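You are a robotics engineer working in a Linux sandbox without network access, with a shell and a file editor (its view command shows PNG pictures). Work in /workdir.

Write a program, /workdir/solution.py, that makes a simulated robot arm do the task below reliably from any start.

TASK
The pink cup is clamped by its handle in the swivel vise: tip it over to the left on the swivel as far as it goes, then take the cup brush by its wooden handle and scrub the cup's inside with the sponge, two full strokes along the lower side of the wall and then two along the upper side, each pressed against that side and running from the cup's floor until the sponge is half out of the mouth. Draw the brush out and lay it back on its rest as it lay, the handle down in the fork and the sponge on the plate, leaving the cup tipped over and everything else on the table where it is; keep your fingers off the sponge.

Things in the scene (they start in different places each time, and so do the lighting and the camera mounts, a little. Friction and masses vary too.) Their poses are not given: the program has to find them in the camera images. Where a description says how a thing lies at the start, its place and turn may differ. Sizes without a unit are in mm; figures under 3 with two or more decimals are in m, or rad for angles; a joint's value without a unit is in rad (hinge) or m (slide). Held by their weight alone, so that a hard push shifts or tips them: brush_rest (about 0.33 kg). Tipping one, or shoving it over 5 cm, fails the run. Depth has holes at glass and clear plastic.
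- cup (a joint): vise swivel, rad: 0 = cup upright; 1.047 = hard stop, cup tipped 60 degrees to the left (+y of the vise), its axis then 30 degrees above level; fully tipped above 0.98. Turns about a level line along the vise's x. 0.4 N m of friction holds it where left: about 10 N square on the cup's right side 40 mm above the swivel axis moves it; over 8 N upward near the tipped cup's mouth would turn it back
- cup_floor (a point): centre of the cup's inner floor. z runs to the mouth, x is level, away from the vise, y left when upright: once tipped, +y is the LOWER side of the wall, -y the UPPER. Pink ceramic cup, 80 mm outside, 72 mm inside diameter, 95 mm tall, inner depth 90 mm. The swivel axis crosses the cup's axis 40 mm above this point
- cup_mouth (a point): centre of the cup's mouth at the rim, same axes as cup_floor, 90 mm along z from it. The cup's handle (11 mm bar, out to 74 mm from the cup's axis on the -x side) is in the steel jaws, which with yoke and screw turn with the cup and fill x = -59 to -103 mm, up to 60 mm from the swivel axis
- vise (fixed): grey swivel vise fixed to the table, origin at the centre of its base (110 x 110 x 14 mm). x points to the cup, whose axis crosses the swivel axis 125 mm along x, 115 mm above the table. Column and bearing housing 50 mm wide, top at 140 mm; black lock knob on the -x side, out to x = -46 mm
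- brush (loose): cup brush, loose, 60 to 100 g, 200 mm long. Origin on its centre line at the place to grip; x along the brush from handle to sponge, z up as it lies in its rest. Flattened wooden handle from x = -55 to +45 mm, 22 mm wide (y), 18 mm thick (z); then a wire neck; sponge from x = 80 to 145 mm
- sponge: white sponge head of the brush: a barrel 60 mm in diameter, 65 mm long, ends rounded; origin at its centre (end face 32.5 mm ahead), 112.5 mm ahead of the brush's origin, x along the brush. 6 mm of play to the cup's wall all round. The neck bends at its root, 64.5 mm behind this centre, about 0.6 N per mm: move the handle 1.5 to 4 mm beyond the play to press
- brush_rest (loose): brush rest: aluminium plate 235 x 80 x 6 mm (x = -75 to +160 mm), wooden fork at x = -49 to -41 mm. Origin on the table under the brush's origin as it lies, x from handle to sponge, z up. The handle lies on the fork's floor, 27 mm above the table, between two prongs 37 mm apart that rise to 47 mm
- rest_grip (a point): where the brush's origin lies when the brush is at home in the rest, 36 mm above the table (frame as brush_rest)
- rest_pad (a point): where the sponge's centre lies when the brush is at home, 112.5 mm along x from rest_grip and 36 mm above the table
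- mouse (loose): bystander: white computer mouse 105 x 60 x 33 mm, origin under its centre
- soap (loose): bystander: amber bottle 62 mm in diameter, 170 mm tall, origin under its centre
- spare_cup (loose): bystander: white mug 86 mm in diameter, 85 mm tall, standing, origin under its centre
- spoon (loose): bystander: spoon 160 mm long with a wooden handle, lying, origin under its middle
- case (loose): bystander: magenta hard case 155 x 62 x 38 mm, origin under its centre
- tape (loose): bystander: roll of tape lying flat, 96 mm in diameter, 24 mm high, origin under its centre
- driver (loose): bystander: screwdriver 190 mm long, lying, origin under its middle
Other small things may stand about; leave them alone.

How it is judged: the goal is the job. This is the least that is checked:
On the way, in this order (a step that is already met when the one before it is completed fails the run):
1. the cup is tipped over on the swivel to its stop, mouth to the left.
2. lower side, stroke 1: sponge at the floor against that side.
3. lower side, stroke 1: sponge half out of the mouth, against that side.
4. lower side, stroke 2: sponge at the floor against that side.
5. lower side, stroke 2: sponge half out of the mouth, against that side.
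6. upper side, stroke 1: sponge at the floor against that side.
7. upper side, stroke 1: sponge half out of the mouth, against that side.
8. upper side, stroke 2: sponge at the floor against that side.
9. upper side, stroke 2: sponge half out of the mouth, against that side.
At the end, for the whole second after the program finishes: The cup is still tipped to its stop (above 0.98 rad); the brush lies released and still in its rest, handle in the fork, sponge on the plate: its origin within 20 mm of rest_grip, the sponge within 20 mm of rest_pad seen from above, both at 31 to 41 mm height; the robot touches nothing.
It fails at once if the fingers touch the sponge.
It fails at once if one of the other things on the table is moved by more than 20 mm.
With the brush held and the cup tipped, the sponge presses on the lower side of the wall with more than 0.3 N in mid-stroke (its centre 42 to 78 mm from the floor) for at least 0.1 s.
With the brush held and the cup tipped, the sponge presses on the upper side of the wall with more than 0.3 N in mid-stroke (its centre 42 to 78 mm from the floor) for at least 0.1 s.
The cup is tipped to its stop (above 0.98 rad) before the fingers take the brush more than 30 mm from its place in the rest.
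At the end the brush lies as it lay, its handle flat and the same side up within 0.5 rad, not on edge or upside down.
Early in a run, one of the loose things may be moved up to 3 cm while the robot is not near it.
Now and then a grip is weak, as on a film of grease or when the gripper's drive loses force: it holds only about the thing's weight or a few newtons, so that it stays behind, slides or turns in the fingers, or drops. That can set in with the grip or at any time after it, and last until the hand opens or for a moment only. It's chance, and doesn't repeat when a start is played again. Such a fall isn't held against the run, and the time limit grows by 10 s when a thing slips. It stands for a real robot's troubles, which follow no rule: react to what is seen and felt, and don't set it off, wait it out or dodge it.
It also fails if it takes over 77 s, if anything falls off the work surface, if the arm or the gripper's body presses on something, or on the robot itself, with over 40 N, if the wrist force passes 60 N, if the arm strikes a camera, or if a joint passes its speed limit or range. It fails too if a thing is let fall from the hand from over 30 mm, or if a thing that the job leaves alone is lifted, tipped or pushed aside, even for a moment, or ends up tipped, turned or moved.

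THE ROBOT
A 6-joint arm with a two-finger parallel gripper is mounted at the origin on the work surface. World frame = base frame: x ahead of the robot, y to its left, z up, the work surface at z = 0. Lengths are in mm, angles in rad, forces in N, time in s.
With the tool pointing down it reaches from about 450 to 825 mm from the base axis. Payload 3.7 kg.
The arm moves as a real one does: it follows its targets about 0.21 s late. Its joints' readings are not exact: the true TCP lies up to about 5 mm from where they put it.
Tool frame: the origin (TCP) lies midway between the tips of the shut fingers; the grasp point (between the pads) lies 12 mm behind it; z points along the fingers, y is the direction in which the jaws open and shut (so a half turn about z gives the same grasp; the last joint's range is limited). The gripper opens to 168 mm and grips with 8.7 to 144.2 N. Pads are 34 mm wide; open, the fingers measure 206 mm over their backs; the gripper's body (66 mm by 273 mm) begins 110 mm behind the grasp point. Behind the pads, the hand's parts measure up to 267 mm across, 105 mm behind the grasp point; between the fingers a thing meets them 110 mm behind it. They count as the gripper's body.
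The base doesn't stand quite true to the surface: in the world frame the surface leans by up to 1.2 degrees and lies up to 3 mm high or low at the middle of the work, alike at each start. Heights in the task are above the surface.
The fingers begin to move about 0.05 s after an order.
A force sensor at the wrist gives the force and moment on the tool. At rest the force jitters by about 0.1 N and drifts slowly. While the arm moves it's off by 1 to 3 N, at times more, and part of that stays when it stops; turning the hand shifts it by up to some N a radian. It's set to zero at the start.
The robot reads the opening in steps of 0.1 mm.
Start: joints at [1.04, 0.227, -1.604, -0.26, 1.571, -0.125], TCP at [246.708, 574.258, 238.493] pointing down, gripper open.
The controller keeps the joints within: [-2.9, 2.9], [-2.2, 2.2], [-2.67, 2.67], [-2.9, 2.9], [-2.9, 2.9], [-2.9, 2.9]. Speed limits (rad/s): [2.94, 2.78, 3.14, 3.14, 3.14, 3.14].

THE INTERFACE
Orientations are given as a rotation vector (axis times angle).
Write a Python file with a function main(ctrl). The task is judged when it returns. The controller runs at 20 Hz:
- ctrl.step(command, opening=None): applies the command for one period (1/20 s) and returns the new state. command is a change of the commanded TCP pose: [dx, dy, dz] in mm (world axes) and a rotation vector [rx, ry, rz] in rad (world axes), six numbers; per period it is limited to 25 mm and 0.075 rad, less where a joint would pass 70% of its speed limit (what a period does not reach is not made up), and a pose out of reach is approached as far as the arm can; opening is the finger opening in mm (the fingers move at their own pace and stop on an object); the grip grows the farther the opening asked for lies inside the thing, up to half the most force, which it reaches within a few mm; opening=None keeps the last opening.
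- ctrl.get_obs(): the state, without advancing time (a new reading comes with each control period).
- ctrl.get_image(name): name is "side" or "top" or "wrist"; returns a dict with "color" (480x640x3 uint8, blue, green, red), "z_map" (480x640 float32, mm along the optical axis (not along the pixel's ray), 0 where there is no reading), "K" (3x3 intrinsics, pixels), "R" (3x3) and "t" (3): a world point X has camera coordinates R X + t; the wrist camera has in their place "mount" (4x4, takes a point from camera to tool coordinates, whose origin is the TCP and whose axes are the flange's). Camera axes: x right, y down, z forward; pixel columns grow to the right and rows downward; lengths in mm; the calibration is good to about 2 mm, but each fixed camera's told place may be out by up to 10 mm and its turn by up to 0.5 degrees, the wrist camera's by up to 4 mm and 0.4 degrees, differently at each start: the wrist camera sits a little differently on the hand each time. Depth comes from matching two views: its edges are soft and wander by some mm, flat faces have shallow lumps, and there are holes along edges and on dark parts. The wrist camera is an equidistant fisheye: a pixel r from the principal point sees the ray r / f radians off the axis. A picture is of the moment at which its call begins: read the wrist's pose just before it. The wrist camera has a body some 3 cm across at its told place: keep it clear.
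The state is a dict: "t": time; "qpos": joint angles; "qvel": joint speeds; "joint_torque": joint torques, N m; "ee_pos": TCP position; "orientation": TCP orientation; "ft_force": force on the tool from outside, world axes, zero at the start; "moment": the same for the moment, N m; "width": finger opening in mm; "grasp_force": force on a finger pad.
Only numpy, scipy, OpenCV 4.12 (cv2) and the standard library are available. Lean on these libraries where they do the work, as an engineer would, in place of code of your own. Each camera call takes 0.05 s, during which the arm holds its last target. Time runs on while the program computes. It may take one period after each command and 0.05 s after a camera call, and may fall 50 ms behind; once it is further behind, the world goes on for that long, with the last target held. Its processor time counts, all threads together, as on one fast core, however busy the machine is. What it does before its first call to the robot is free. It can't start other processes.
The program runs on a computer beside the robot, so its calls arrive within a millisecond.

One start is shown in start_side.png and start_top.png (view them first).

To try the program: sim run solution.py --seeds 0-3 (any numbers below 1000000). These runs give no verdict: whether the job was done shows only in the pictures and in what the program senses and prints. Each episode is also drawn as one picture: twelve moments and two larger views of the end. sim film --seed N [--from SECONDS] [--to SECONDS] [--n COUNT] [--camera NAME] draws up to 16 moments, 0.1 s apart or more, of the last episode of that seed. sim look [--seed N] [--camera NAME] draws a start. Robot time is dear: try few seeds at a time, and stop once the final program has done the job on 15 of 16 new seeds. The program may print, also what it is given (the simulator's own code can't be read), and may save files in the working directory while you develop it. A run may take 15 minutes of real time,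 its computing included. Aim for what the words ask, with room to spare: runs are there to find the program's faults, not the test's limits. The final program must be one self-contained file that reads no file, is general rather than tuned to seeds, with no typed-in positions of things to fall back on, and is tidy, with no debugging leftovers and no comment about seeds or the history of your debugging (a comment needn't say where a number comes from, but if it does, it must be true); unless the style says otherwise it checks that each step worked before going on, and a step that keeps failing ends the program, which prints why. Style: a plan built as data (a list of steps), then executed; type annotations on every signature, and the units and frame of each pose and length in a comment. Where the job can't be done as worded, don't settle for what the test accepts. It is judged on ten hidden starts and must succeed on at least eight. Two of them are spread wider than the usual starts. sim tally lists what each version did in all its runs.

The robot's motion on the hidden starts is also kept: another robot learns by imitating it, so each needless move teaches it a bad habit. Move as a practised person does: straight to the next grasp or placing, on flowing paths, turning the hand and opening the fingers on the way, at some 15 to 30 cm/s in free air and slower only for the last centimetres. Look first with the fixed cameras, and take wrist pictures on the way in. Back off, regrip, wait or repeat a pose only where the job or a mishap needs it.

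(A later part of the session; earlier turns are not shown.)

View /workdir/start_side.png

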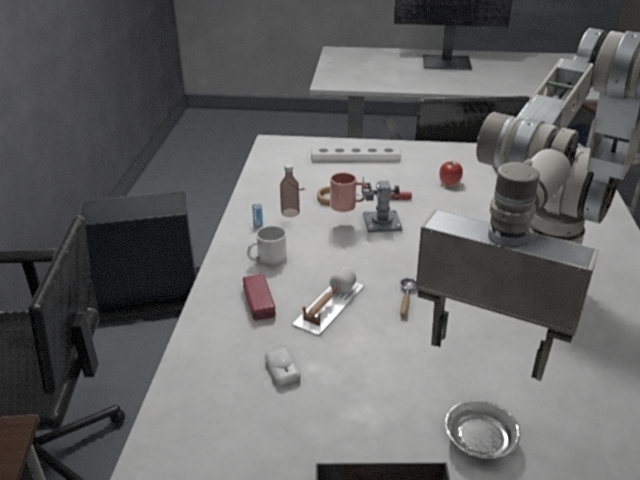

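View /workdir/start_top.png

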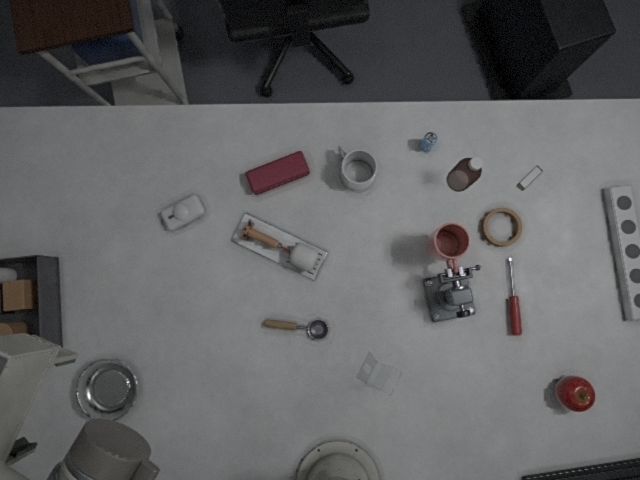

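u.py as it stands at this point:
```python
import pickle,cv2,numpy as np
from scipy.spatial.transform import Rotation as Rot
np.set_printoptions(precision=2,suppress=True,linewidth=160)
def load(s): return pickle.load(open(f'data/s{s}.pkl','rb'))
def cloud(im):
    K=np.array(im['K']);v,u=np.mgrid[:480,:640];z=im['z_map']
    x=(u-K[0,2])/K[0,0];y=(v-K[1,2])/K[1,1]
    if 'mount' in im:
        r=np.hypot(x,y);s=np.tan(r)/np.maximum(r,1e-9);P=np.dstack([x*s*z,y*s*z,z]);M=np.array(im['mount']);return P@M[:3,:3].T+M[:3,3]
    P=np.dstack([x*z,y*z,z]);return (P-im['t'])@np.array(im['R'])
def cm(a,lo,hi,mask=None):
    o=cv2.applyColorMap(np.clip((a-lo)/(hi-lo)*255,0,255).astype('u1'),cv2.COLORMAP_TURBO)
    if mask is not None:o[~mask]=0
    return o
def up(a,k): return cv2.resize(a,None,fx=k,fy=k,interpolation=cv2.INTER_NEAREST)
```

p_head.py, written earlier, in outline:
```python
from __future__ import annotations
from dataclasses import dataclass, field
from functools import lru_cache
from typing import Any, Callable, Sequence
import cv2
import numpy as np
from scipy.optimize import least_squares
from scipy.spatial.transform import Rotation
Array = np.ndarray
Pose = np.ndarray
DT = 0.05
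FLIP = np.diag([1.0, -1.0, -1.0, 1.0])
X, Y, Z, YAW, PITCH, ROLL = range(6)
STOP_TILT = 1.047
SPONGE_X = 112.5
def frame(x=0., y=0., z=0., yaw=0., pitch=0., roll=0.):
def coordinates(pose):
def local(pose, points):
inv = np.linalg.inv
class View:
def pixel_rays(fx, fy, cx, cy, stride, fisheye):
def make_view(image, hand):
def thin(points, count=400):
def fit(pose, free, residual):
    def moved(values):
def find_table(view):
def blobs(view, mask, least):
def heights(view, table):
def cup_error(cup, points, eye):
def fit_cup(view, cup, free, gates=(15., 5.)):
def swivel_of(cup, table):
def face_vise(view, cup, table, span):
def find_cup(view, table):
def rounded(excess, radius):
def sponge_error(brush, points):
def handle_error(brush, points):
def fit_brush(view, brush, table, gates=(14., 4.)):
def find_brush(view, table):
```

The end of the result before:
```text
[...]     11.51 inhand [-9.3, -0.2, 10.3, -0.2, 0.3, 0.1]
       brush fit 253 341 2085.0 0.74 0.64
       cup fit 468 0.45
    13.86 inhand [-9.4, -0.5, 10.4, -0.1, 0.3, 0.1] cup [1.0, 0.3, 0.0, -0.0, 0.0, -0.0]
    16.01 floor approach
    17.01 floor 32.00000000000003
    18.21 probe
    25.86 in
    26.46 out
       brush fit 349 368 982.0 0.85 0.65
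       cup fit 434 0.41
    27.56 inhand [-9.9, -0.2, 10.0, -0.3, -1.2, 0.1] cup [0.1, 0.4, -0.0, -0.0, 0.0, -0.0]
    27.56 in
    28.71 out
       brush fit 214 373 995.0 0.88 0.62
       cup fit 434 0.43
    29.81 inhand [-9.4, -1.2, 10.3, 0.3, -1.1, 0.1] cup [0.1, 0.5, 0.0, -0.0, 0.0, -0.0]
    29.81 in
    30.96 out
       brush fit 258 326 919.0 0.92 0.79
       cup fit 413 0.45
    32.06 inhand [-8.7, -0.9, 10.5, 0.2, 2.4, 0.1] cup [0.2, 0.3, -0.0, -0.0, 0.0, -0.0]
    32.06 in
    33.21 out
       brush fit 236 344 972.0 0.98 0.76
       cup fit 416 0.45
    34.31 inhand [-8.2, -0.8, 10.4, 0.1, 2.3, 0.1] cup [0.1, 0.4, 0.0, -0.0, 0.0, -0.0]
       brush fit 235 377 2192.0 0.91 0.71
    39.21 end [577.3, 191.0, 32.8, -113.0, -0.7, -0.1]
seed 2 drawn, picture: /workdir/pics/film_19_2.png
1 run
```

View /workdir/pics/film_19_2.png

```bash
cd /workdir; cat > t7.py <<'E'
from u import *
from p_head import *
import sys
log,ims=pickle.load(open(sys.argv[1],'rb'))
c=np.cumsum([l[0] for l in log],0)[:,:3]+ims[0][1]['ee_pos']
a,b,k=float(sys.argv[2]),float(sys.argv[3]),int(sys.argv[4])
ref=None
for i,(l,cc) in enumerate(zip(log,c)):
    o=l[2]
    if a<=o['t']<=b and i%k==0:
        H=hand_of(o)
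        if ref is None: ref=H
        R=ref[:3,:3]
        print('%.2f'%o['t'],'cmd',local(ref,cc).round(1),'pos',local(ref,o['ee_pos']).round(1),'F',(o['ft_force']@R).round(1),'M',o['moment']@R,round(o['width'],1),round(o['grasp_force']))
E
python3 t7.py data/e2_2.pkl 4.2 7 2; echo; python3 t7.py data/e2_2.pkl 9.8 14 4; echo;  python3 t7.py data/e2_2.pkl 13.8 26 3; echo; python3 t7.py data/e2_2.pkl 25.8 34.5 2
python3 -c "
from u import *
log,ims=pickle.load(open('data/e2_2.pkl','rb'));w=[i[2]['color'][:380] for i in ims if i[0]=='wrist']
w5=[i[2]['color'][:380] for i in pickle.load(open('data/e2_5.pkl','rb'))[1] if i[0]=='wrist']
cv2.imwrite('pics/a.png',np.vstack([np.hstack([w[1],w[2],w5[2]]),np.hstack([w[4],w[5],w[7]])]))"
```

View /workdir/pics/a.png

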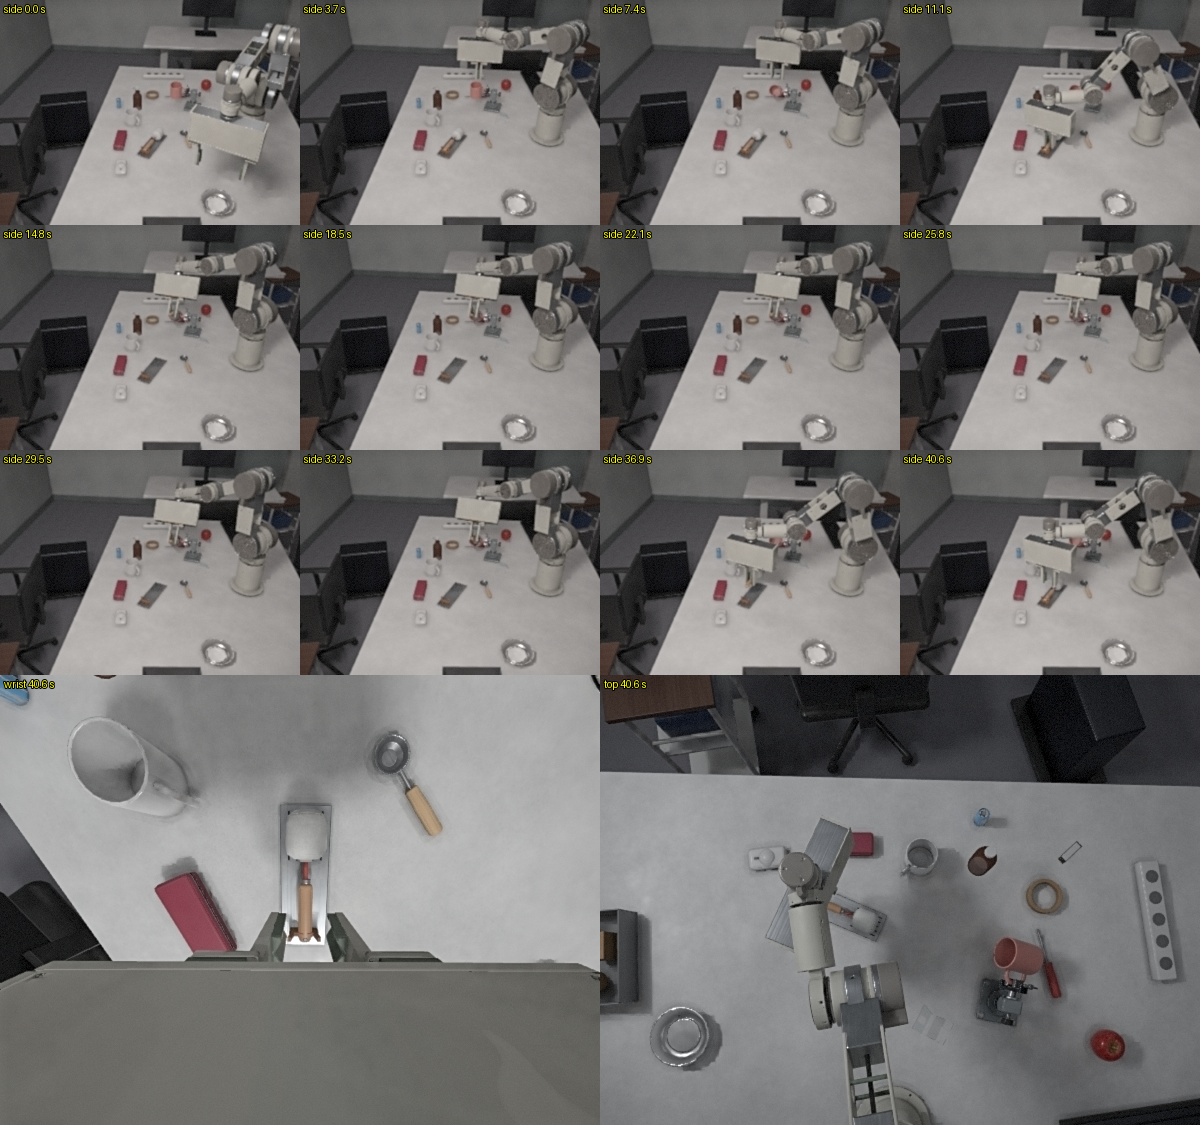

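```text
4.21 cmd [  4.5  -0.4 -20.8] pos [0. 0. 0.] F [ 0.5 -0.8  0.5] M [ 0.   -0.1   0.01] 0.4 0
4.31 cmd [  4.3  -0.4 -29.6] pos [ 2.6  0.1 -9.2] F [ 0.2 -0.3  0.1] M [-0.03 -0.03 -0.01] 0.4 0
4.41 cmd [  1.3  -0.4 -35.1] pos [  3.5   0.1 -18.4] F [ 0.6 -1.2 -0.2] M [-0.01 -0.03  0.  ] 0.4 0
4.51 cmd [ -3.4  -0.4 -36.2] pos [  2.9  -0.4 -27. ] F [ 0.5 -1.5  0.2] M [-0.02 -0.07 -0.  ] 0.4 0
4.61 cmd [ -7.4  -0.4 -33.3] pos [  0.1  -1.  -32.7] F [ 0.9 -0.4 -0.7] M [-0.03 -0.02  0.01] 0.4 0
4.71 cmd [-11.4  -0.4 -30.2] pos [ -2.   -1.  -33.3] F [10.4  1.3 -1.4] M [ 0.45 -2.69 -0.11] 0.4 4
4.81 cmd [-15.8  -0.4 -27.5] pos [ -4.8  -1.  -31.2] F [ 9.5 -1.5 -1.3] M [-0.37 -2.78 -0.06] 0.4 5
4.91 cmd [-20.4  -0.4 -25.3] pos [ -8.8  -1.  -28.7] F [ 9.5 -2.3 -2.2] M [-0.52 -2.55 -0.05] 0.4 4
5.01 cmd [-25.2  -0.4 -23.4] pos [-13.3  -0.9 -26.2] F [ 9.2 -1.9 -2.7] M [-0.42 -2.46 -0.05] 0.4 4
5.11 cmd [-30.3  -0.4 -22. ] pos [-17.8  -0.8 -23.9] F [ 9.5 -1.5 -1.9] M [-0.4  -2.47 -0.06] 0.4 4
5.21 cmd [-35.5  -0.3 -21.1] pos [-22.6  -0.6 -21.9] F [ 9.2 -1.6 -1. ] M [-0.33 -2.47 -0.06] 0.4 4
5.31 cmd [-40.7  -0.3 -20.7] pos [-27.6  -0.4 -20.4] F [ 8.5 -1.9 -0.5] M [-0.34 -2.44 -0.06] 0.4 4
5.41 cmd [-45.9  -0.3 -20.4] pos [-32.8  -0.3 -19.3] F [ 8.3 -2.2  1. ] M [-0.29 -2.41 -0.06] 0.4 4
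5.51 cmd [-47.9  -0.3 -20.7] pos [-38.1  -0.1 -18.7] F [ 8.3 -2.3  1.6] M [-0.26 -2.28 -0.05] 0.4 3
5.61 cmd [-49.2  -0.3 -20.9] pos [-42.3   0.1 -18.3] F [ 7.3 -1.6  2.3] M [-0.24 -2.12 -0.06] 0.4 3
5.71 cmd [-50.5  -0.3 -21.2] pos [-44.9   0.  -18.4] F [7.6 0.6 2.4] M [ 0.18 -2.08 -0.07] 0.4 3
5.81 cmd [-51.9  -0.3 -21.6] pos [-46.7  -0.  -18.7] F [7.4 1.  2.5] M [ 0.44 -2.03 -0.08] 0.4 3
5.91 cmd [-53.2  -0.3 -21.9] pos [-48.2  -0.  -19.1] F [7.7 1.1 3.2] M [ 0.43 -2.   -0.08] 0.4 3
6.01 cmd [-54.5  -0.3 -22.3] pos [-49.6  -0.  -19.4] F [7.4 0.6 3.2] M [ 0.37 -1.99 -0.07] 0.4 3
6.11 cmd [-55.8  -0.3 -22.8] pos [-50.9  -0.  -19.8] F [7.1 0.3 3.5] M [ 0.28 -1.96 -0.08] 0.4 3
6.21 cmd [-57.   -0.3 -23.2] pos [-52.2  -0.  -20.1] F [7.  0.  3.7] M [ 0.18 -1.92 -0.08] 0.4 3
6.31 cmd [-58.3  -0.3 -23.7] pos [-52.8  -0.  -20.2] F [11.5 -0.4  5. ] M [ 0.04 -3.17 -0.08] 0.4 5
6.41 cmd [-59.6  -0.3 -24.2] pos [-53.   -0.1 -20.2] F [15.2 -0.1  6.6] M [ 0.12 -4.1  -0.11] 0.4 7
6.51 cmd [-60.8  -0.3 -24.8] pos [-53.2  -0.1 -20.1] F [18.5 -0.2  8.3] M [ 0.15 -5.03 -0.13] 0.4 8
6.61 cmd [-59.   -0.3 -20.6] pos [-53.4  -0.1 -20.1] F [21.5  0.2  9.3] M [ 0.28 -5.85 -0.15] 0.4 10
6.71 cmd [-54.8  -0.3 -10.9] pos [-54.   -0.3 -19.6] F [16.9  2.7  7. ] M [ 0.85 -4.64 -0.16] 0.4 8
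6.81 cmd [-50.   -0.3   0.1] pos [-56.7  -0.7 -17.4] F [-0.8  0.4 -0.4] M [-0.01  0.    0.01] 0.4 0
6.91 cmd [-45.2  -0.3  11.2] pos [-55.7  -0.7 -10.3] F [-0.5 -1.2 -0.2] M [-0.01  0.06  0.01] 0.4 0

9.91 cmd [  1.3   0.3 -23.6] pos [0. 0. 0.] F [ 0.5 -0.3 -0.4] M [0.01 0.06 0.  ] 48.0 0
10.11 cmd [  1.2   0.3 -37.1] pos [  0.   -1.  -21.6] F [ 0.4 -0.3 -0.5] M [ 0.    0.03 -0.  ] 48.0 0
10.31 cmd [  1.1   0.3 -40.9] pos [  0.5  -0.4 -35.1] F [ 0.2 -0.1 -0.8] M [0.02 0.02 0.  ] 48.0 0
10.51 cmd [  1.1   0.3 -40.9] pos [  0.8   0.3 -39.3] F [-0.  -0.5 -0.2] M [0.02 0.02 0.  ] 44.7 0
10.71 cmd [  1.1   0.3 -40.9] pos [  0.6   0.7 -39.4] F [ 0.9 -1.7  2.9] M [-0.3  -0.15  0.05] 21.8 72
10.91 cmd [  1.1   0.3 -40.9] pos [  0.6   0.8 -39.5] F [ 3.2 -3.9  7.5] M [-0.93 -0.49  0.15] 21.8 72
11.11 cmd [  1.2   0.3 -29.5] pos [  0.8   0.4 -39.4] F [-0.8 -0.2  0.5] M [0.22 0.24 0.01] 21.8 72
11.31 cmd [1.4 0.2 0.3] pos [  2.1  -1.4 -29.1] F [ 0.5 -1.  -2.1] M [0.   0.03 0.01] 21.8 72
11.51 cmd [ 1.7  0.2 37. ] pos [1.7 0.2 1.4] F [-0.3 -0.7 -1.3] M [0.02 0.04 0.  ] 21.8 72
11.76 cmd [13.7  0.9 65.8] pos [ 2.2  0.7 40.5] F [-2.  -0.5 -0.4] M [-0.01  0.16 -0.01] 21.8 72
11.96 cmd [44.4  2.9 82.1] pos [14.   1.7 66.4] F [-1.9 -0.6  1.2] M [ 0.01  0.14 -0.  ] 21.8 72
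12.16 cmd [90.5  5.9 96.2] pos [45.1  3.  83.2] F [-2.1 -0.8 -1.2] M [-0.01 -0.05 -0.  ] 21.8 72
12.36 cmd [137.7   9.  110.7] pos [89.8  6.8 98.3] F [-0.7 -0.9 -0.4] M [ 0.03 -0.4  -0.02] 21.8 72
12.56 cmd [184.9  12.1 125.2] pos [137.2  10.1 112.9] F [ 0.5 -0.1 -0.6] M [ 0.05 -0.65 -0.  ] 21.8 72
12.76 cmd [232.2  15.2 139.6] pos [184.6  12.7 126.6] F [ 0.1  0.3 -0.1] M [ 0.07 -0.89  0.  ] 21.8 72
12.96 cmd [276.7  18.5 149.3] pos [231.8  15.9 140.5] F [ 1.   0.2 -0.2] M [ 0.13 -1.12 -0.01] 21.8 72
13.16 cmd [313.4  22.5 146.7] pos [276.3  20.  149.9] F [0.5 0.8 0.2] M [ 0.16 -1.31 -0.02] 21.8 72
13.36 cmd [334.6  25.6 137.3] pos [312.   23.4 147.5] F [ 1.  -0.3 -1.3] M [ 0.21 -1.49 -0.02] 21.8 72
13.56 cmd [344.9  27.3 131.2] pos [332.7  25.8 139. ] F [ 0.5 -0.4 -0.8] M [ 0.22 -1.47 -0.02] 21.8 72
13.76 cmd [345.7  27.4 130.8] pos [342.2  26.5 132.4] F [ 0.9 -0.4 -1.5] M [ 0.23 -1.51 -0.01] 21.8 72

13.86 cmd [2.2 0.2 0.1] pos [0. 0. 0.] F [ 1.  -0.3 -0.8] M [-0.   -1.47 -0.01] 21.8 72
14.06 cmd [5.7 0.2 0.1] pos [1.1 0.3 0.5] F [ 0.2 -0.5 -0.5] M [-0.02 -1.4   0.  ] 21.8 72
14.21 cmd [14.2  0.2  0.2] pos [4.  0.4 0.7] F [-0.1 -0.8 -0.6] M [-0.02 -1.37 -0.01] 21.8 72
14.36 cmd [24.4  0.2  0.4] pos [11.2  0.4  0.7] F [ 0.3 -0.3 -0.5] M [-0.02 -1.4  -0.01] 21.8 72
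14.51 cmd [34.7  0.2  0.5] pos [21.   0.2  0.6] F [ 0.8 -0.6 -0.8] M [-0.02 -1.42  0.01] 21.8 72
14.66 cmd [44.9  0.3  0.6] pos [31.1  0.3  0.7] F [-0.6 -0.5 -0.5] M [-0.02 -1.44 -0.01] 21.8 72
14.81 cmd [54.9  0.3  0.7] pos [41.2  0.3  0.9] F [ 0.3 -0.5 -0.7] M [-0.01 -1.43  0.  ] 21.8 72
14.96 cmd [63.   0.3  0.8] pos [51.1  0.4  1. ] F [ 1.  -1.1 -0.1] M [-0.01 -1.45 -0.01] 21.8 72
15.11 cmd [69.2  0.3  0.8] pos [59.7  0.3  1. ] F [ 0.3 -1.4 -0.5] M [-0.   -1.46 -0.  ] 21.8 72
15.26 cmd [75.2  0.2  0.7] pos [66.5  0.3  1.1] F [ 0.3 -1.3 -0.8] M [-0.01 -1.44  0.  ] 21.8 72
15.41 cmd [79.2  0.2  0.7] pos [72.5  0.4  1.1] F [ 0.3 -0.4 -0.2] M [-0.01 -1.45 -0.  ] 21.8 72
15.56 cmd [80.2  0.2  0.7] pos [77.2  0.3  1. ] F [ 0.6 -0.9 -0.5] M [-0.01 -1.47 -0.01] 21.8 72
15.71 cmd [80.2  0.2  0.7] pos [79.2  0.3  1. ] F [ 0.5 -0.5 -0.6] M [-0.01 -1.45 -0.  ] 21.8 72
15.86 cmd [80.2  0.2  0.7] pos [79.5  0.4  1.1] F [ 0.3 -0.7 -0.6] M [ 0.   -1.43 -0.  ] 21.8 72
16.01 cmd [80.2  0.2  0.7] pos [79.6  0.4  1.1] F [ 0.3 -0.6 -0.6] M [-0.01 -1.44  0.  ] 21.8 72
16.16 cmd [81.4  0.2  0.7] pos [79.8  0.3  1.1] F [ 0.2 -0.8 -0.7] M [-0.01 -1.42 -0.01] 21.8 72
16.31 cmd [82.6  0.2  0.7] pos [80.7  0.3  1.1] F [ 0.  -0.5 -0.4] M [-0.01 -1.43 -0.01] 21.8 72
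16.46 cmd [83.8  0.2  0.7] pos [81.9  0.3  1. ] F [ 0.5 -0.6 -0.8] M [-0.01 -1.44 -0.01] 21.8 72
16.61 cmd [85.   0.2  0.7] pos [83.1  0.3  1. ] F [ 0.2 -0.6 -0.8] M [-0.01 -1.43 -0.01] 21.8 72
16.76 cmd [86.2  0.2  0.7] pos [84.2  0.3  1. ] F [ 0.6 -0.8 -0.4] M [-0.   -1.43  0.01] 21.8 72
16.91 cmd [87.4  0.2  0.6] pos [85.4  0.3  1. ] F [ 0.4 -0.4 -0.1] M [-0.02 -1.44  0.  ] 21.8 72
17.06 cmd [87.7  0.2  0.6] pos [85.9  0.5  0.7] F [-8.1 -1.6 -0.9] M [-0.35  0.86 -0.07] 21.8 72
17.21 cmd [83.   0.2  0.7] pos [85.9  0.7  0.5] F [-9.7 -2.3 -0.1] M [-0.44  1.24 -0.09] 21.8 72
17.36 cmd [76.7  0.2  0.7] pos [85.   0.7  1.5] F [ 0.7 -0.8 -0.7] M [-0.03 -1.55 -0.01] 21.8 72
17.51 cmd [70.5  0.3  0.7] pos [79.3  0.4  1.7] F [ 0.8 -0.5 -1. ] M [-0.02 -1.44  0.  ] 21.8 72
17.66 cmd [65.8  0.3  0.8] pos [72.4  0.5  1.5] F [ 0.6 -0.9 -0.4] M [-0.01 -1.4   0.  ] 21.8 72
17.81 cmd [65.2  0.3  0.8] pos [67.2  0.5  1.4] F [-0.2 -0.5 -0.6] M [-0.   -1.38  0.01] 21.8 72
17.96 cmd [65.2  0.3  0.8] pos [65.4  0.4  1.3] F [ 0.5 -0.6 -0.7] M [-0.01 -1.42 -0.  ] 21.8 72
18.11 cmd [65.2  0.3  0.8] pos [65.2  0.3  1. ] F [ 0.4 -0.6 -0.7] M [-0.02 -1.43 -0.  ] 21.8 72
18.26 cmd [65.2  0.3  0.6] pos [65.   0.3  1.1] F [ 0.2 -0.4 -0.5] M [-0.02 -1.44  0.  ] 21.8 72
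18.41 cmd [65.2  0.3 -0.6] pos [64.8  0.1  0.8] F [ 0.2 -0.4 -0.4] M [-0.01 -1.44 -0.  ] 21.8 72
18.56 cmd [65.2  0.3 -1.8] pos [64.7  0.1 -0. ] F [ 0.3 -0.6 -0.7] M [-0.02 -1.43  0.  ] 21.8 72
18.71 cmd [65.2  0.3 -3. ] pos [64.6  0.3 -0.8] F [ 0.2 -0.5 -0.5] M [-0.01 -1.43 -0.  ] 21.8 72
18.86 cmd [65.2  0.3 -4.2] pos [64.6  0.4 -1.9] F [ 0.2 -0.4 -0.7] M [-0.   -1.44 -0.01] 21.8 72
19.01 cmd [65.2  0.3 -5.4] pos [64.7  0.3 -3.4] F [ 0.3 -0.7 -0.9] M [-0.02 -1.44 -0.01] 21.8 72
19.16 cmd [65.2  0.3 -6.6] pos [64.8  0.3 -4.7] F [ 0.1 -0.7 -0.4] M [-0.   -1.43  0.  ] 21.8 72
19.31 cmd [65.2  0.3 -7.8] pos [64.8  0.5 -5.7] F [-0.3 -0.6  0.9] M [-0.03 -1.36 -0.  ] 21.8 72
19.46 cmd [65.2  0.3 -9. ] pos [64.8  0.6 -6.8] F [-0.9 -0.6  1.9] M [-0.04 -1.3  -0.01] 21.8 72
19.61 cmd [ 65.2   0.3 -10.2] pos [64.7  0.6 -8. ] F [-1.3 -0.7  3.4] M [-0.05 -1.26 -0.02] 21.8 72
19.76 cmd [ 65.2   0.3 -11.2] pos [64.7  0.7 -9.1] F [-1.9 -0.6  4.8] M [-0.04 -1.19 -0.01] 21.8 72
19.91 cmd [ 65.2   0.3 -11.2] pos [ 64.7   0.6 -10.1] F [-1.6 -0.8  5. ] M [-0.04 -1.33 -0.02] 21.8 72
20.06 cmd [ 65.2   0.3 -11.2] pos [ 64.8   0.7 -10.4] F [-2.5 -0.7  5.7] M [-0.07 -1.17 -0.02] 21.8 72
20.21 cmd [ 65.2   0.3 -11.2] pos [ 64.7   0.8 -10.4] F [-2.5 -0.8  5.7] M [-0.07 -1.16 -0.02] 21.8 72
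20.36 cmd [ 65.2   0.3 -10.6] pos [ 64.7   0.8 -10.4] F [-2.5 -0.8  5.8] M [-0.07 -1.15 -0.02] 21.8 72
20.51 cmd [65.2  0.3 -9.4] pos [ 64.7   0.7 -10.4] F [-2.4 -0.7  5.9] M [-0.03 -1.18 -0.01] 21.8 72
20.66 cmd [65.2  0.3 -8.2] pos [ 64.5   0.3 -10.4] F [ 1.2 -0.1  3.8] M [ 0.12 -2.15  0.03] 21.8 72
20.81 cmd [65.2  0.3 -7. ] pos [64.7  0.1 -9.4] F [ 2.  -0.2  2.6] M [ 0.14 -2.22  0.05] 21.8 72
20.96 cmd [65.2  0.3 -5.8] pos [64.7  0.1 -7.8] F [ 1.6 -0.   1.9] M [ 0.06 -1.97  0.03] 21.8 72
21.11 cmd [65.2  0.3 -4.6] pos [64.6  0.2 -6.4] F [ 0.8 -0.6  0.7] M [ 0.   -1.76  0.01] 21.8 72
21.26 cmd [65.2  0.3 -3.4] pos [64.5  0.2 -5.1] F [ 0.3 -0.9 -0.4] M [-0.01 -1.53 -0.  ] 21.8 72
21.41 cmd [65.2  0.3 -2.2] pos [64.6  0.3 -3.8] F [ 0.5 -0.5 -0.8] M [-0.02 -1.43  0.01] 21.8 72
21.56 cmd [65.2  0.3 -1. ] pos [64.7  0.3 -2.4] F [ 0.4 -0.6 -0.7] M [-0.   -1.42  0.  ] 21.8 72
21.71 cmd [65.2  0.3  0.2] pos [64.8  0.3 -1.1] F [ 0.3 -0.6 -0.4] M [-0.01 -1.43 -0.  ] 21.8 72
21.86 cmd [65.3  0.3  1.4] pos [64.8  0.3  0.1] F [ 0.5 -0.3 -0.4] M [-0.01 -1.43  0.  ] 21.8 72
22.01 cmd [65.3  0.3  2.6] pos [64.8  0.3  1.3] F [ 0.6 -0.2 -0.4] M [-0.01 -1.43  0.  ] 21.8 72
22.16 cmd [65.3  0.3  3.8] pos [64.8  0.3  2.5] F [ 0.5 -0.7 -0.4] M [-0.01 -1.42 -0.01] 21.8 72
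22.31 cmd [65.3  0.3  5. ] pos [64.8  0.3  3.7] F [ 0.3 -0.5 -0.7] M [-0.   -1.44 -0.01] 21.8 72
22.46 cmd [65.3  0.3  6.2] pos [64.8  0.3  4.9] F [ 0.6 -0.6 -0.5] M [-0.01 -1.43  0.  ] 21.8 72
22.61 cmd [65.3  0.3  7.4] pos [64.8  0.3  6.1] F [ 0.5 -0.5 -0.7] M [-0.   -1.36  0.  ] 21.8 72
22.76 cmd [65.3  0.3  8.6] pos [64.7  0.3  7.1] F [-0.1 -0.7 -1.9] M [-0.01 -1.13  0.  ] 21.8 72
22.91 cmd [65.3  0.3  9.8] pos [64.6  0.3  8.2] F [-0.7 -0.7 -3.1] M [-0.01 -0.89  0.01] 21.8 72
23.06 cmd [65.3  0.2 11. ] pos [64.5  0.3  9.4] F [-1.3 -0.7 -4.4] M [-0.01 -0.65 -0.  ] 21.8 72
23.21 cmd [65.3  0.2 12.2] pos [64.6  0.2 10.5] F [-2.  -0.5 -5.6] M [ 0.   -0.38 -0.  ] 21.8 72
23.36 cmd [65.3  0.2 12.8] pos [64.6  0.2 11.7] F [-2.6 -0.6 -6.7] M [-0.01 -0.18 -0.01] 21.8 72
23.51 cmd [65.3  0.2 12.8] pos [64.5  0.2 12.4] F [-2.8 -0.7 -7.2] M [-0.01 -0.02 -0.  ] 21.8 72
23.66 cmd [65.3  0.2 12.8] pos [64.5  0.1 12.5] F [-2.7 -0.7 -7.4] M [ 0.01 -0.03  0.  ] 21.8 72
23.81 cmd [65.3  0.2 12.8] pos [64.4  0.1 12.5] F [-2.7 -0.7 -7.3] M [ 0.01 -0.03  0.  ] 21.8 72
23.96 cmd [65.3  0.2 11.8] pos [64.4  0.1 12.5] F [-2.7 -0.5 -7.4] M [ 0.   -0.04  0.  ] 21.8 72
24.11 cmd [65.3  0.2 10.6] pos [64.5  0.3 12.7] F [-2.5 -0.6 -7.1] M [-0.05 -0.11 -0.02] 21.8 72
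24.26 cmd [65.3  0.3  9.4] pos [64.9  0.4 12.1] F [-2.6 -0.7 -7.2] M [-0.06 -0.07 -0.02] 21.8 72
24.41 cmd [65.3  0.3  8.2] pos [65.1  0.5 11.4] F [-1.  -0.8 -5.8] M [-0.07 -0.54 -0.02] 21.8 72
24.56 cmd [65.3  0.3  7. ] pos [65.5  0.4 10.2] F [ 1.9 -0.4 -3.5] M [-0.05 -1.47 -0.01] 21.8 72
24.71 cmd [65.3  0.3  5.8] pos [65.5  0.3  8.6] F [ 1.8 -0.8 -2.4] M [-0.01 -1.48  0.  ] 21.8 72
24.86 cmd [65.3  0.3  4.6] pos [65.3  0.3  7. ] F [ 0.8 -0.7 -1.3] M [-0.01 -1.45 -0.  ] 21.8 72
25.01 cmd [65.3  0.3  3.4] pos [65.   0.4  5.7] F [ 0.1 -0.6 -0.6] M [-0.01 -1.44 -0.  ] 21.8 72
25.16 cmd [65.3  0.3  2.2] pos [64.9  0.4  4.4] F [ 0.3 -0.5 -0.7] M [-0.01 -1.43 -0.01] 21.8 72
25.31 cmd [65.3  0.3  1. ] pos [64.9  0.4  3. ] F [ 0.5 -0.5 -1. ] M [-0.01 -1.43  0.  ] 21.8 72
25.46 cmd [65.2  0.3  0.8] pos [64.8  0.3  1.8] F [ 0.5 -0.8 -0.7] M [-0.01 -1.43  0.  ] 21.8 72
25.61 cmd [65.2  0.3  0.8] pos [64.8  0.3  1.3] F [ 0.4 -0.7 -0.5] M [-0.02 -1.43  0.  ] 21.8 72
25.76 cmd [65.2  0.3  0.8] pos [64.8  0.4  1.2] F [ 0.4 -0.6 -0.4] M [-0.01 -1.43  0.  ] 21.8 72
25.91 cmd [66.   0.3  0.4] pos [64.8  0.4  1.2] F [ 0.4 -0.6 -0.5] M [-0.02 -1.43  0.  ] 21.8 72

25.81 cmd [ 0.4 -0.1 -0.4] pos [0. 0. 0.] F [ 0.4 -0.7 -0.5] M [-0.02 -1.44 -0.  ] 21.8 72
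25.91 cmd [ 1.2 -0.1 -0.8] pos [-0. -0. -0.] F [ 0.4 -0.6 -0.5] M [-0.02 -1.43  0.01] 21.8 72
26.01 cmd [ 5.1 -0.1 -2.4] pos [ 0.1  0.1 -0.1] F [ 0.3 -0.6 -0.4] M [-0.02 -1.42 -0.  ] 21.8 72
26.11 cmd [11.4 -0.1 -5. ] pos [ 1.3  0.5 -0.8] F [-0.1 -0.5  0.1] M [-0.01 -1.35  0.  ] 21.8 72
26.21 cmd [17.6 -0.1 -7.6] pos [ 5.   0.7 -2.5] F [-0.4 -0.7 -0.4] M [ 0.01 -1.37  0.  ] 21.8 72
26.31 cmd [21.6 -0.1 -9.2] pos [11.   0.2 -5.1] F [ 0.8 -1.  -0.6] M [-0.01 -1.44  0.  ] 21.8 72
26.41 cmd [22.3 -0.1 -9.6] pos [16.6 -0.1 -7.4] F [-0.3 -0.4  1.4] M [ 0.   -1.39  0.01] 21.8 72
26.51 cmd [21.5 -0.1 -9.6] pos [20.  -0.1 -8.6] F [-0.6 -0.6  2.7] M [-0.03 -1.34 -0.  ] 21.8 72
26.61 cmd [17.2 -0.1 -9.5] pos [20.4  0.3 -8.9] F [-8.7 -1.3  5.7] M [-0.3   0.62 -0.06] 21.8 72
26.71 cmd [10.4 -0.1 -9.5] pos [20.1  0.  -9.1] F [ 2.2 -0.3  1.8] M [ 0.03 -2.02  0.01] 21.8 72
26.81 cmd [ 3.6 -0.1 -9.4] pos [17.1 -0.5 -9.2] F [ 2.6 -0.9  2.5] M [ 0.04 -2.07  0.01] 21.8 72
26.91 cmd [-3.2 -0.1 -9.4] pos [10.7 -0.4 -9.1] F [ 2.  -0.9  1.3] M [-0.03 -1.97  0.01] 21.8 72
27.01 cmd [-10.1  -0.   -9.4] pos [ 3.3  0.  -8.8] F [ 1.2 -1.2  0.8] M [-0.02 -1.9  -0.01] 21.8 72
27.11 cmd [-16.9  -0.   -9.3] pos [-3.7  0.2 -8.7] F [ 1.4 -0.6  0.9] M [ 0.  -1.9  0. ] 21.8 72
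27.21 cmd [-23.7  -0.   -9.3] pos [-10.5   0.1  -8.8] F [1.7 0.2 0.9] M [-0.   -1.93  0.01] 21.8 72
27.31 cmd [-30.5   0.   -9.2] pos [-17.3   0.1  -8.9] F [ 1.4 -0.7  1.3] M [-0.02 -1.95  0.  ] 21.8 72
27.41 cmd [-34.8   0.   -9.2] pos [-24.1   0.1  -8.9] F [ 1.3 -1.3  1.5] M [-0.01 -1.86  0.  ] 21.8 72
27.51 cmd [-35.7   0.   -9.2] pos [-30.2   0.2  -8.8] F [ 0.4 -0.7  1.1] M [-0.01 -1.75 -0.  ] 21.8 72
27.66 cmd [-34.8   0.   -9.2] pos [-34.9   0.3  -8.7] F [ 0.7 -0.6  1. ] M [-0.   -1.71  0.  ] 21.8 72
27.76 cmd [-30.5   0.   -9.2] pos [-35.3   0.2  -8.8] F [ 0.7 -0.6  0.7] M [ 0.   -1.73  0.01] 21.8 72
27.86 cmd [-23.7  -0.   -9.3] pos [-34.7   0.   -9.1] F [-1.7 -0.6  2.1] M [ 0.05 -1.19  0.01] 21.8 72
27.96 cmd [-16.9  -0.   -9.3] pos [-30.9  -0.1  -9.5] F [-2.2 -0.4  2.1] M [ 0.   -1.14  0.  ] 21.8 72
28.06 cmd [-10.1  -0.   -9.4] pos [-24.3   0.   -9.3] F [-1.2 -0.6  3.6] M [ 0.   -1.16  0.01] 21.8 72
28.16 cmd [-3.2 -0.1 -9.4] pos [-17.2  -0.   -9.3] F [-0.7 -0.9  3.5] M [ 0.   -1.25 -0.  ] 21.8 72
28.26 cmd [ 3.6 -0.1 -9.4] pos [-10.3  -0.1  -9.2] F [-1.4  0.   3.5] M [ 0.   -1.25  0.  ] 21.8 72
28.36 cmd [10.4 -0.1 -9.5] pos [-3.5 -0.  -9.2] F [-1.6 -0.4  4. ] M [-0.01 -1.25 -0.  ] 21.8 72
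28.46 cmd [17.2 -0.1 -9.5] pos [ 3.2 -0.  -9.2] F [-1.7  0.   3.3] M [-0.01 -1.25 -0.02] 21.8 72
28.56 cmd [21.5 -0.1 -9.6] pos [10.  -0.  -9.2] F [-1.4 -0.1  3.5] M [-0.   -1.26  0.  ] 21.8 72
28.66 cmd [22.3 -0.1 -9.6] pos [16.  -0.1 -9.3] F [-0.7  0.2  3.4] M [ 0.02 -1.31  0.01] 21.8 72
28.76 cmd [21.5 -0.1 -9.6] pos [19.7 -0.2 -9.5] F [-1.1 -0.4  3.4] M [ 0.01 -1.32  0.02] 21.8 72
28.86 cmd [17.2 -0.1 -9.5] pos [20.3  0.  -9.6] F [-8.2 -1.5  4.7] M [-0.34  0.43 -0.06] 21.8 72
28.96 cmd [10.4 -0.1 -9.5] pos [20.1  0.  -9.2] F [ 2.1 -0.5  2. ] M [-0.01 -2.07  0.  ] 21.8 72
29.06 cmd [ 3.6 -0.1 -9.4] pos [17.1 -0.1 -8.7] F [ 2.7 -0.2  1.9] M [ 0.01 -2.    0.01] 21.8 72
29.16 cmd [-3.2 -0.1 -9.4] pos [10.5 -0.1 -8.8] F [ 1.4 -0.7  1.4] M [-0.03 -1.91 -0.01] 21.8 72
29.26 cmd [-10.1  -0.   -9.4] pos [ 3.3  0.1 -8.6] F [ 1.3 -0.4  2. ] M [-0.03 -1.87  0.  ] 21.8 72
29.36 cmd [-16.9  -0.   -9.3] pos [-3.7  0.2 -8.6] F [1.1 0.  1.7] M [ 0.   -1.88 -0.  ] 21.8 72
29.46 cmd [-23.7  -0.   -9.3] pos [-10.5   0.2  -8.8] F [ 1.5 -0.1  1.6] M [-0.01 -1.91  0.01] 21.8 72
29.56 cmd [-30.5   0.   -9.2] pos [-17.3   0.1  -8.8] F [ 0.9 -0.3  1.7] M [ 0.   -1.94  0.01] 21.8 72
29.66 cmd [-34.8   0.   -9.2] pos [-24.1   0.2  -8.8] F [ 1.1 -1.   1.6] M [-0.01 -1.86 -0.  ] 21.8 72
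29.76 cmd [-35.7   0.   -9.2] pos [-30.2   0.2  -8.8] F [ 0.5 -1.3  0.8] M [-0.02 -1.73  0.01] 21.8 72
29.91 cmd [-34.8   0.   -8.9] pos [-34.9   0.3  -8.7] F [ 0.9 -0.8  0.7] M [ 0.   -1.7   0.01] 21.8 72
30.01 cmd [-30.5   0.   -7.6] pos [-35.3   0.1  -8.8] F [ 1.  -0.5  0.8] M [ 0.04 -1.73  0.02] 21.8 72
30.11 cmd [-23.7  -0.   -5.6] pos [-34.7  -0.1  -8.8] F [-1.3 -0.6  1.3] M [ 0.02 -1.22  0.02] 21.8 72
30.21 cmd [-16.9  -0.   -3.5] pos [-30.7   0.2  -7.3] F [-1.3 -1.1  0.3] M [ 0.   -1.29 -0.01] 21.8 72
30.31 cmd [-10.   -0.1  -1.4] pos [-24.   -0.   -5.5] F [ 0.6 -0.3 -0.6] M [-0.02 -1.43  0.  ] 21.8 72
30.41 cmd [-3.2 -0.1  0.7] pos [-17.   -0.2  -3.6] F [ 0.5 -0.6 -1. ] M [-0.02 -1.45  0.01] 21.8 72
30.51 cmd [ 3.7 -0.1  2.7] pos [-10.1  -0.2  -1.4] F [ 0.4 -0.6 -0.7] M [-0.01 -1.44 -0.  ] 21.8 72
30.61 cmd [10.5 -0.1  4.8] pos [-3.4 -0.1  0.9] F [ 0.2 -0.7 -0.8] M [-0.01 -1.43 -0.  ] 21.8 72
30.71 cmd [17.3 -0.1  6.9] pos [ 3.3 -0.   3. ] F [ 0.7 -1.3 -0.3] M [-0.   -1.43  0.  ] 21.8 72
30.81 cmd [21.6 -0.2  8.2] pos [10.  -0.   5.1] F [ 0.4 -0.4 -0.7] M [-0.01 -1.34 -0.  ] 21.8 72
30.91 cmd [22.5 -0.2  8.4] pos [15.9 -0.1  6.6] F [ 0.3 -0.3 -2.4] M [-0.   -1.05  0.  ] 21.8 72
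31.01 cmd [21.6 -0.2  8.4] pos [19.6 -0.3  7.4] F [-0.2 -0.6 -3.2] M [-0.   -0.92  0.01] 21.8 72
31.11 cmd [17.3 -0.2  8.5] pos [20.3 -0.3  7.7] F [-4.7 -0.9 -4.3] M [-0.1   0.2  -0.02] 21.8 72
31.21 cmd [10.5 -0.1  8.5] pos [20.  -0.5  8. ] F [ 2.4 -0.5 -3.2] M [-0.01 -1.57  0.02] 21.8 72
31.31 cmd [ 3.7 -0.1  8.6] pos [16.8 -0.3  9.1] F [ 3.2 -0.2 -2.8] M [-0.   -1.6  -0.01] 21.8 72
31.41 cmd [-3.1 -0.1  8.6] pos [10.4 -0.2  9.3] F [ 2.3 -0.8 -3.1] M [-0.03 -1.51 -0.01] 21.8 72
31.51 cmd [-9.9 -0.1  8.6] pos [3.2 0.  9.4] F [ 1.9 -0.5 -3.9] M [-0.02 -1.5   0.  ] 21.8 72
31.61 cmd [-16.8  -0.    8.7] pos [-3.7  0.1  9.3] F [ 2.4 -0.5 -4. ] M [-0.   -1.49  0.  ] 21.8 72
31.71 cmd [-23.6  -0.    8.7] pos [-10.5   0.1   9.2] F [ 1.9 -0.6 -3.8] M [-0.01 -1.51  0.01] 21.8 72
31.81 cmd [-30.4  -0.    8.8] pos [-17.2   0.1   9.2] F [ 2.3 -0.2 -3.3] M [-0.01 -1.51 -0.  ] 21.8 72
31.91 cmd [-34.7   0.    8.8] pos [-24.    0.1   9.2] F [ 1.3 -0.8 -3.7] M [-0.01 -1.41  0.  ] 21.8 72
32.01 cmd [-35.5   0.    8.8] pos [-30.1   0.3   9.4] F [ 0.5 -0.8 -3.3] M [-0.02 -1.35  0.01] 21.8 72
32.16 cmd [-34.7   0.    8.8] pos [-34.7   0.4   9.5] F [ 0.6 -0.6 -2.9] M [-0.01 -1.35  0.01] 21.8 72
32.26 cmd [-30.4  -0.    8.8] pos [-35.2   0.2   9.3] F [ 1.2 -0.7 -3. ] M [-0.01 -1.41  0.01] 21.8 72
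32.36 cmd [-23.6  -0.    8.7] pos [-34.6   0.1   9. ] F [-2.8 -0.  -3. ] M [ 0.07 -0.61  0.01] 21.8 72
32.46 cmd [-16.8  -0.    8.7] pos [-30.8  -0.2   8.3] F [-2.  -0.8 -3.6] M [-0.01 -0.75  0.01] 21.8 72
32.56 cmd [-9.9 -0.1  8.6] pos [-24.2  -0.3   8.3] F [-1.4 -0.7 -4. ] M [-0.   -0.63 -0.01] 21.8 72
32.66 cmd [-3.1 -0.1  8.6] pos [-17.2  -0.3   8.2] F [-0.9 -0.3 -4.2] M [-0.01 -0.67  0.01] 21.8 72
32.76 cmd [ 3.7 -0.1  8.6] pos [-10.3  -0.3   8.4] F [-1.3 -0.7 -4.4] M [-0.02 -0.61 -0.01] 21.8 72
32.86 cmd [10.5 -0.1  8.5] pos [-3.5 -0.2  8.6] F [-1.8 -1.  -5. ] M [-0.01 -0.56 -0.01] 21.8 72
32.96 cmd [17.3 -0.2  8.5] pos [ 3.2 -0.1  8.7] F [-1.6 -1.3 -5.2] M [-0.01 -0.52 -0.01] 21.8 72
33.06 cmd [21.6 -0.2  8.4] pos [10.  -0.1  8.7] F [-1.3 -0.7 -5.1] M [-0.02 -0.54 -0.  ] 21.8 72
33.16 cmd [22.5 -0.2  8.4] pos [16.  -0.2  8.6] F [-0.9 -0.6 -4.8] M [ 0.   -0.61 -0.  ] 21.8 72
33.26 cmd [21.6 -0.2  8.4] pos [19.9 -0.3  8.4] F [-1.  -0.5 -4.7] M [-0.01 -0.66  0.01] 21.8 72
33.36 cmd [17.3 -0.2  8.5] pos [20.2  0.1  8.4] F [-8.6 -1.3 -4.3] M [-0.19  1.29 -0.05] 21.8 72
33.46 cmd [10.5 -0.1  8.5] pos [20.   0.1  8.7] F [-0.6 -1.1 -5.2] M [-0.15 -0.73 -0.03] 21.8 72
33.56 cmd [ 3.7 -0.1  8.6] pos [17.4  0.1  9.6] F [ 3.  -0.6 -3.8] M [ 0.01 -1.62 -0.01] 21.8 72
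33.66 cmd [-3.1 -0.1  8.6] pos [11.  -0.   9.6] F [ 2.2 -0.9 -3.9] M [-0.03 -1.52  0.  ] 21.8 72
33.76 cmd [-9.9 -0.1  8.6] pos [3.6 0.1 9.6] F [ 2.6 -0.8 -4.2] M [-0.02 -1.5  -0.  ] 21.8 72
33.86 cmd [-16.8  -0.    8.7] pos [-3.5  0.2  9.5] F [ 2.4 -1.5 -4.3] M [-0.02 -1.49  0.  ] 21.8 72
33.96 cmd [-23.6  -0.    8.7] pos [-10.4   0.2   9.3] F [ 2.8 -0.4 -3.8] M [-0.01 -1.5   0.  ] 21.8 72
34.06 cmd [-30.4  -0.    8.8] pos [-17.2   0.2   9.2] F [ 1.6 -0.1 -3.3] M [-0.01 -1.5  -0.  ] 21.8 72
34.16 cmd [-34.7   0.    8.8] pos [-24.    0.2   9.2] F [ 1.1 -0.7 -3.6] M [-0.01 -1.4  -0.  ] 21.8 72
34.26 cmd [-35.5   0.    8.8] pos [-30.    0.3   9.4] F [ 0.7  0.3 -3.1] M [-0.02 -1.34 -0.01] 21.8 72
34.41 cmd [-36.4   0.    8.7] pos [-34.7   0.4   9.5] F [ 0.6 -0.8 -2.8] M [-0.02 -1.35  0.  ] 21.8 72
```

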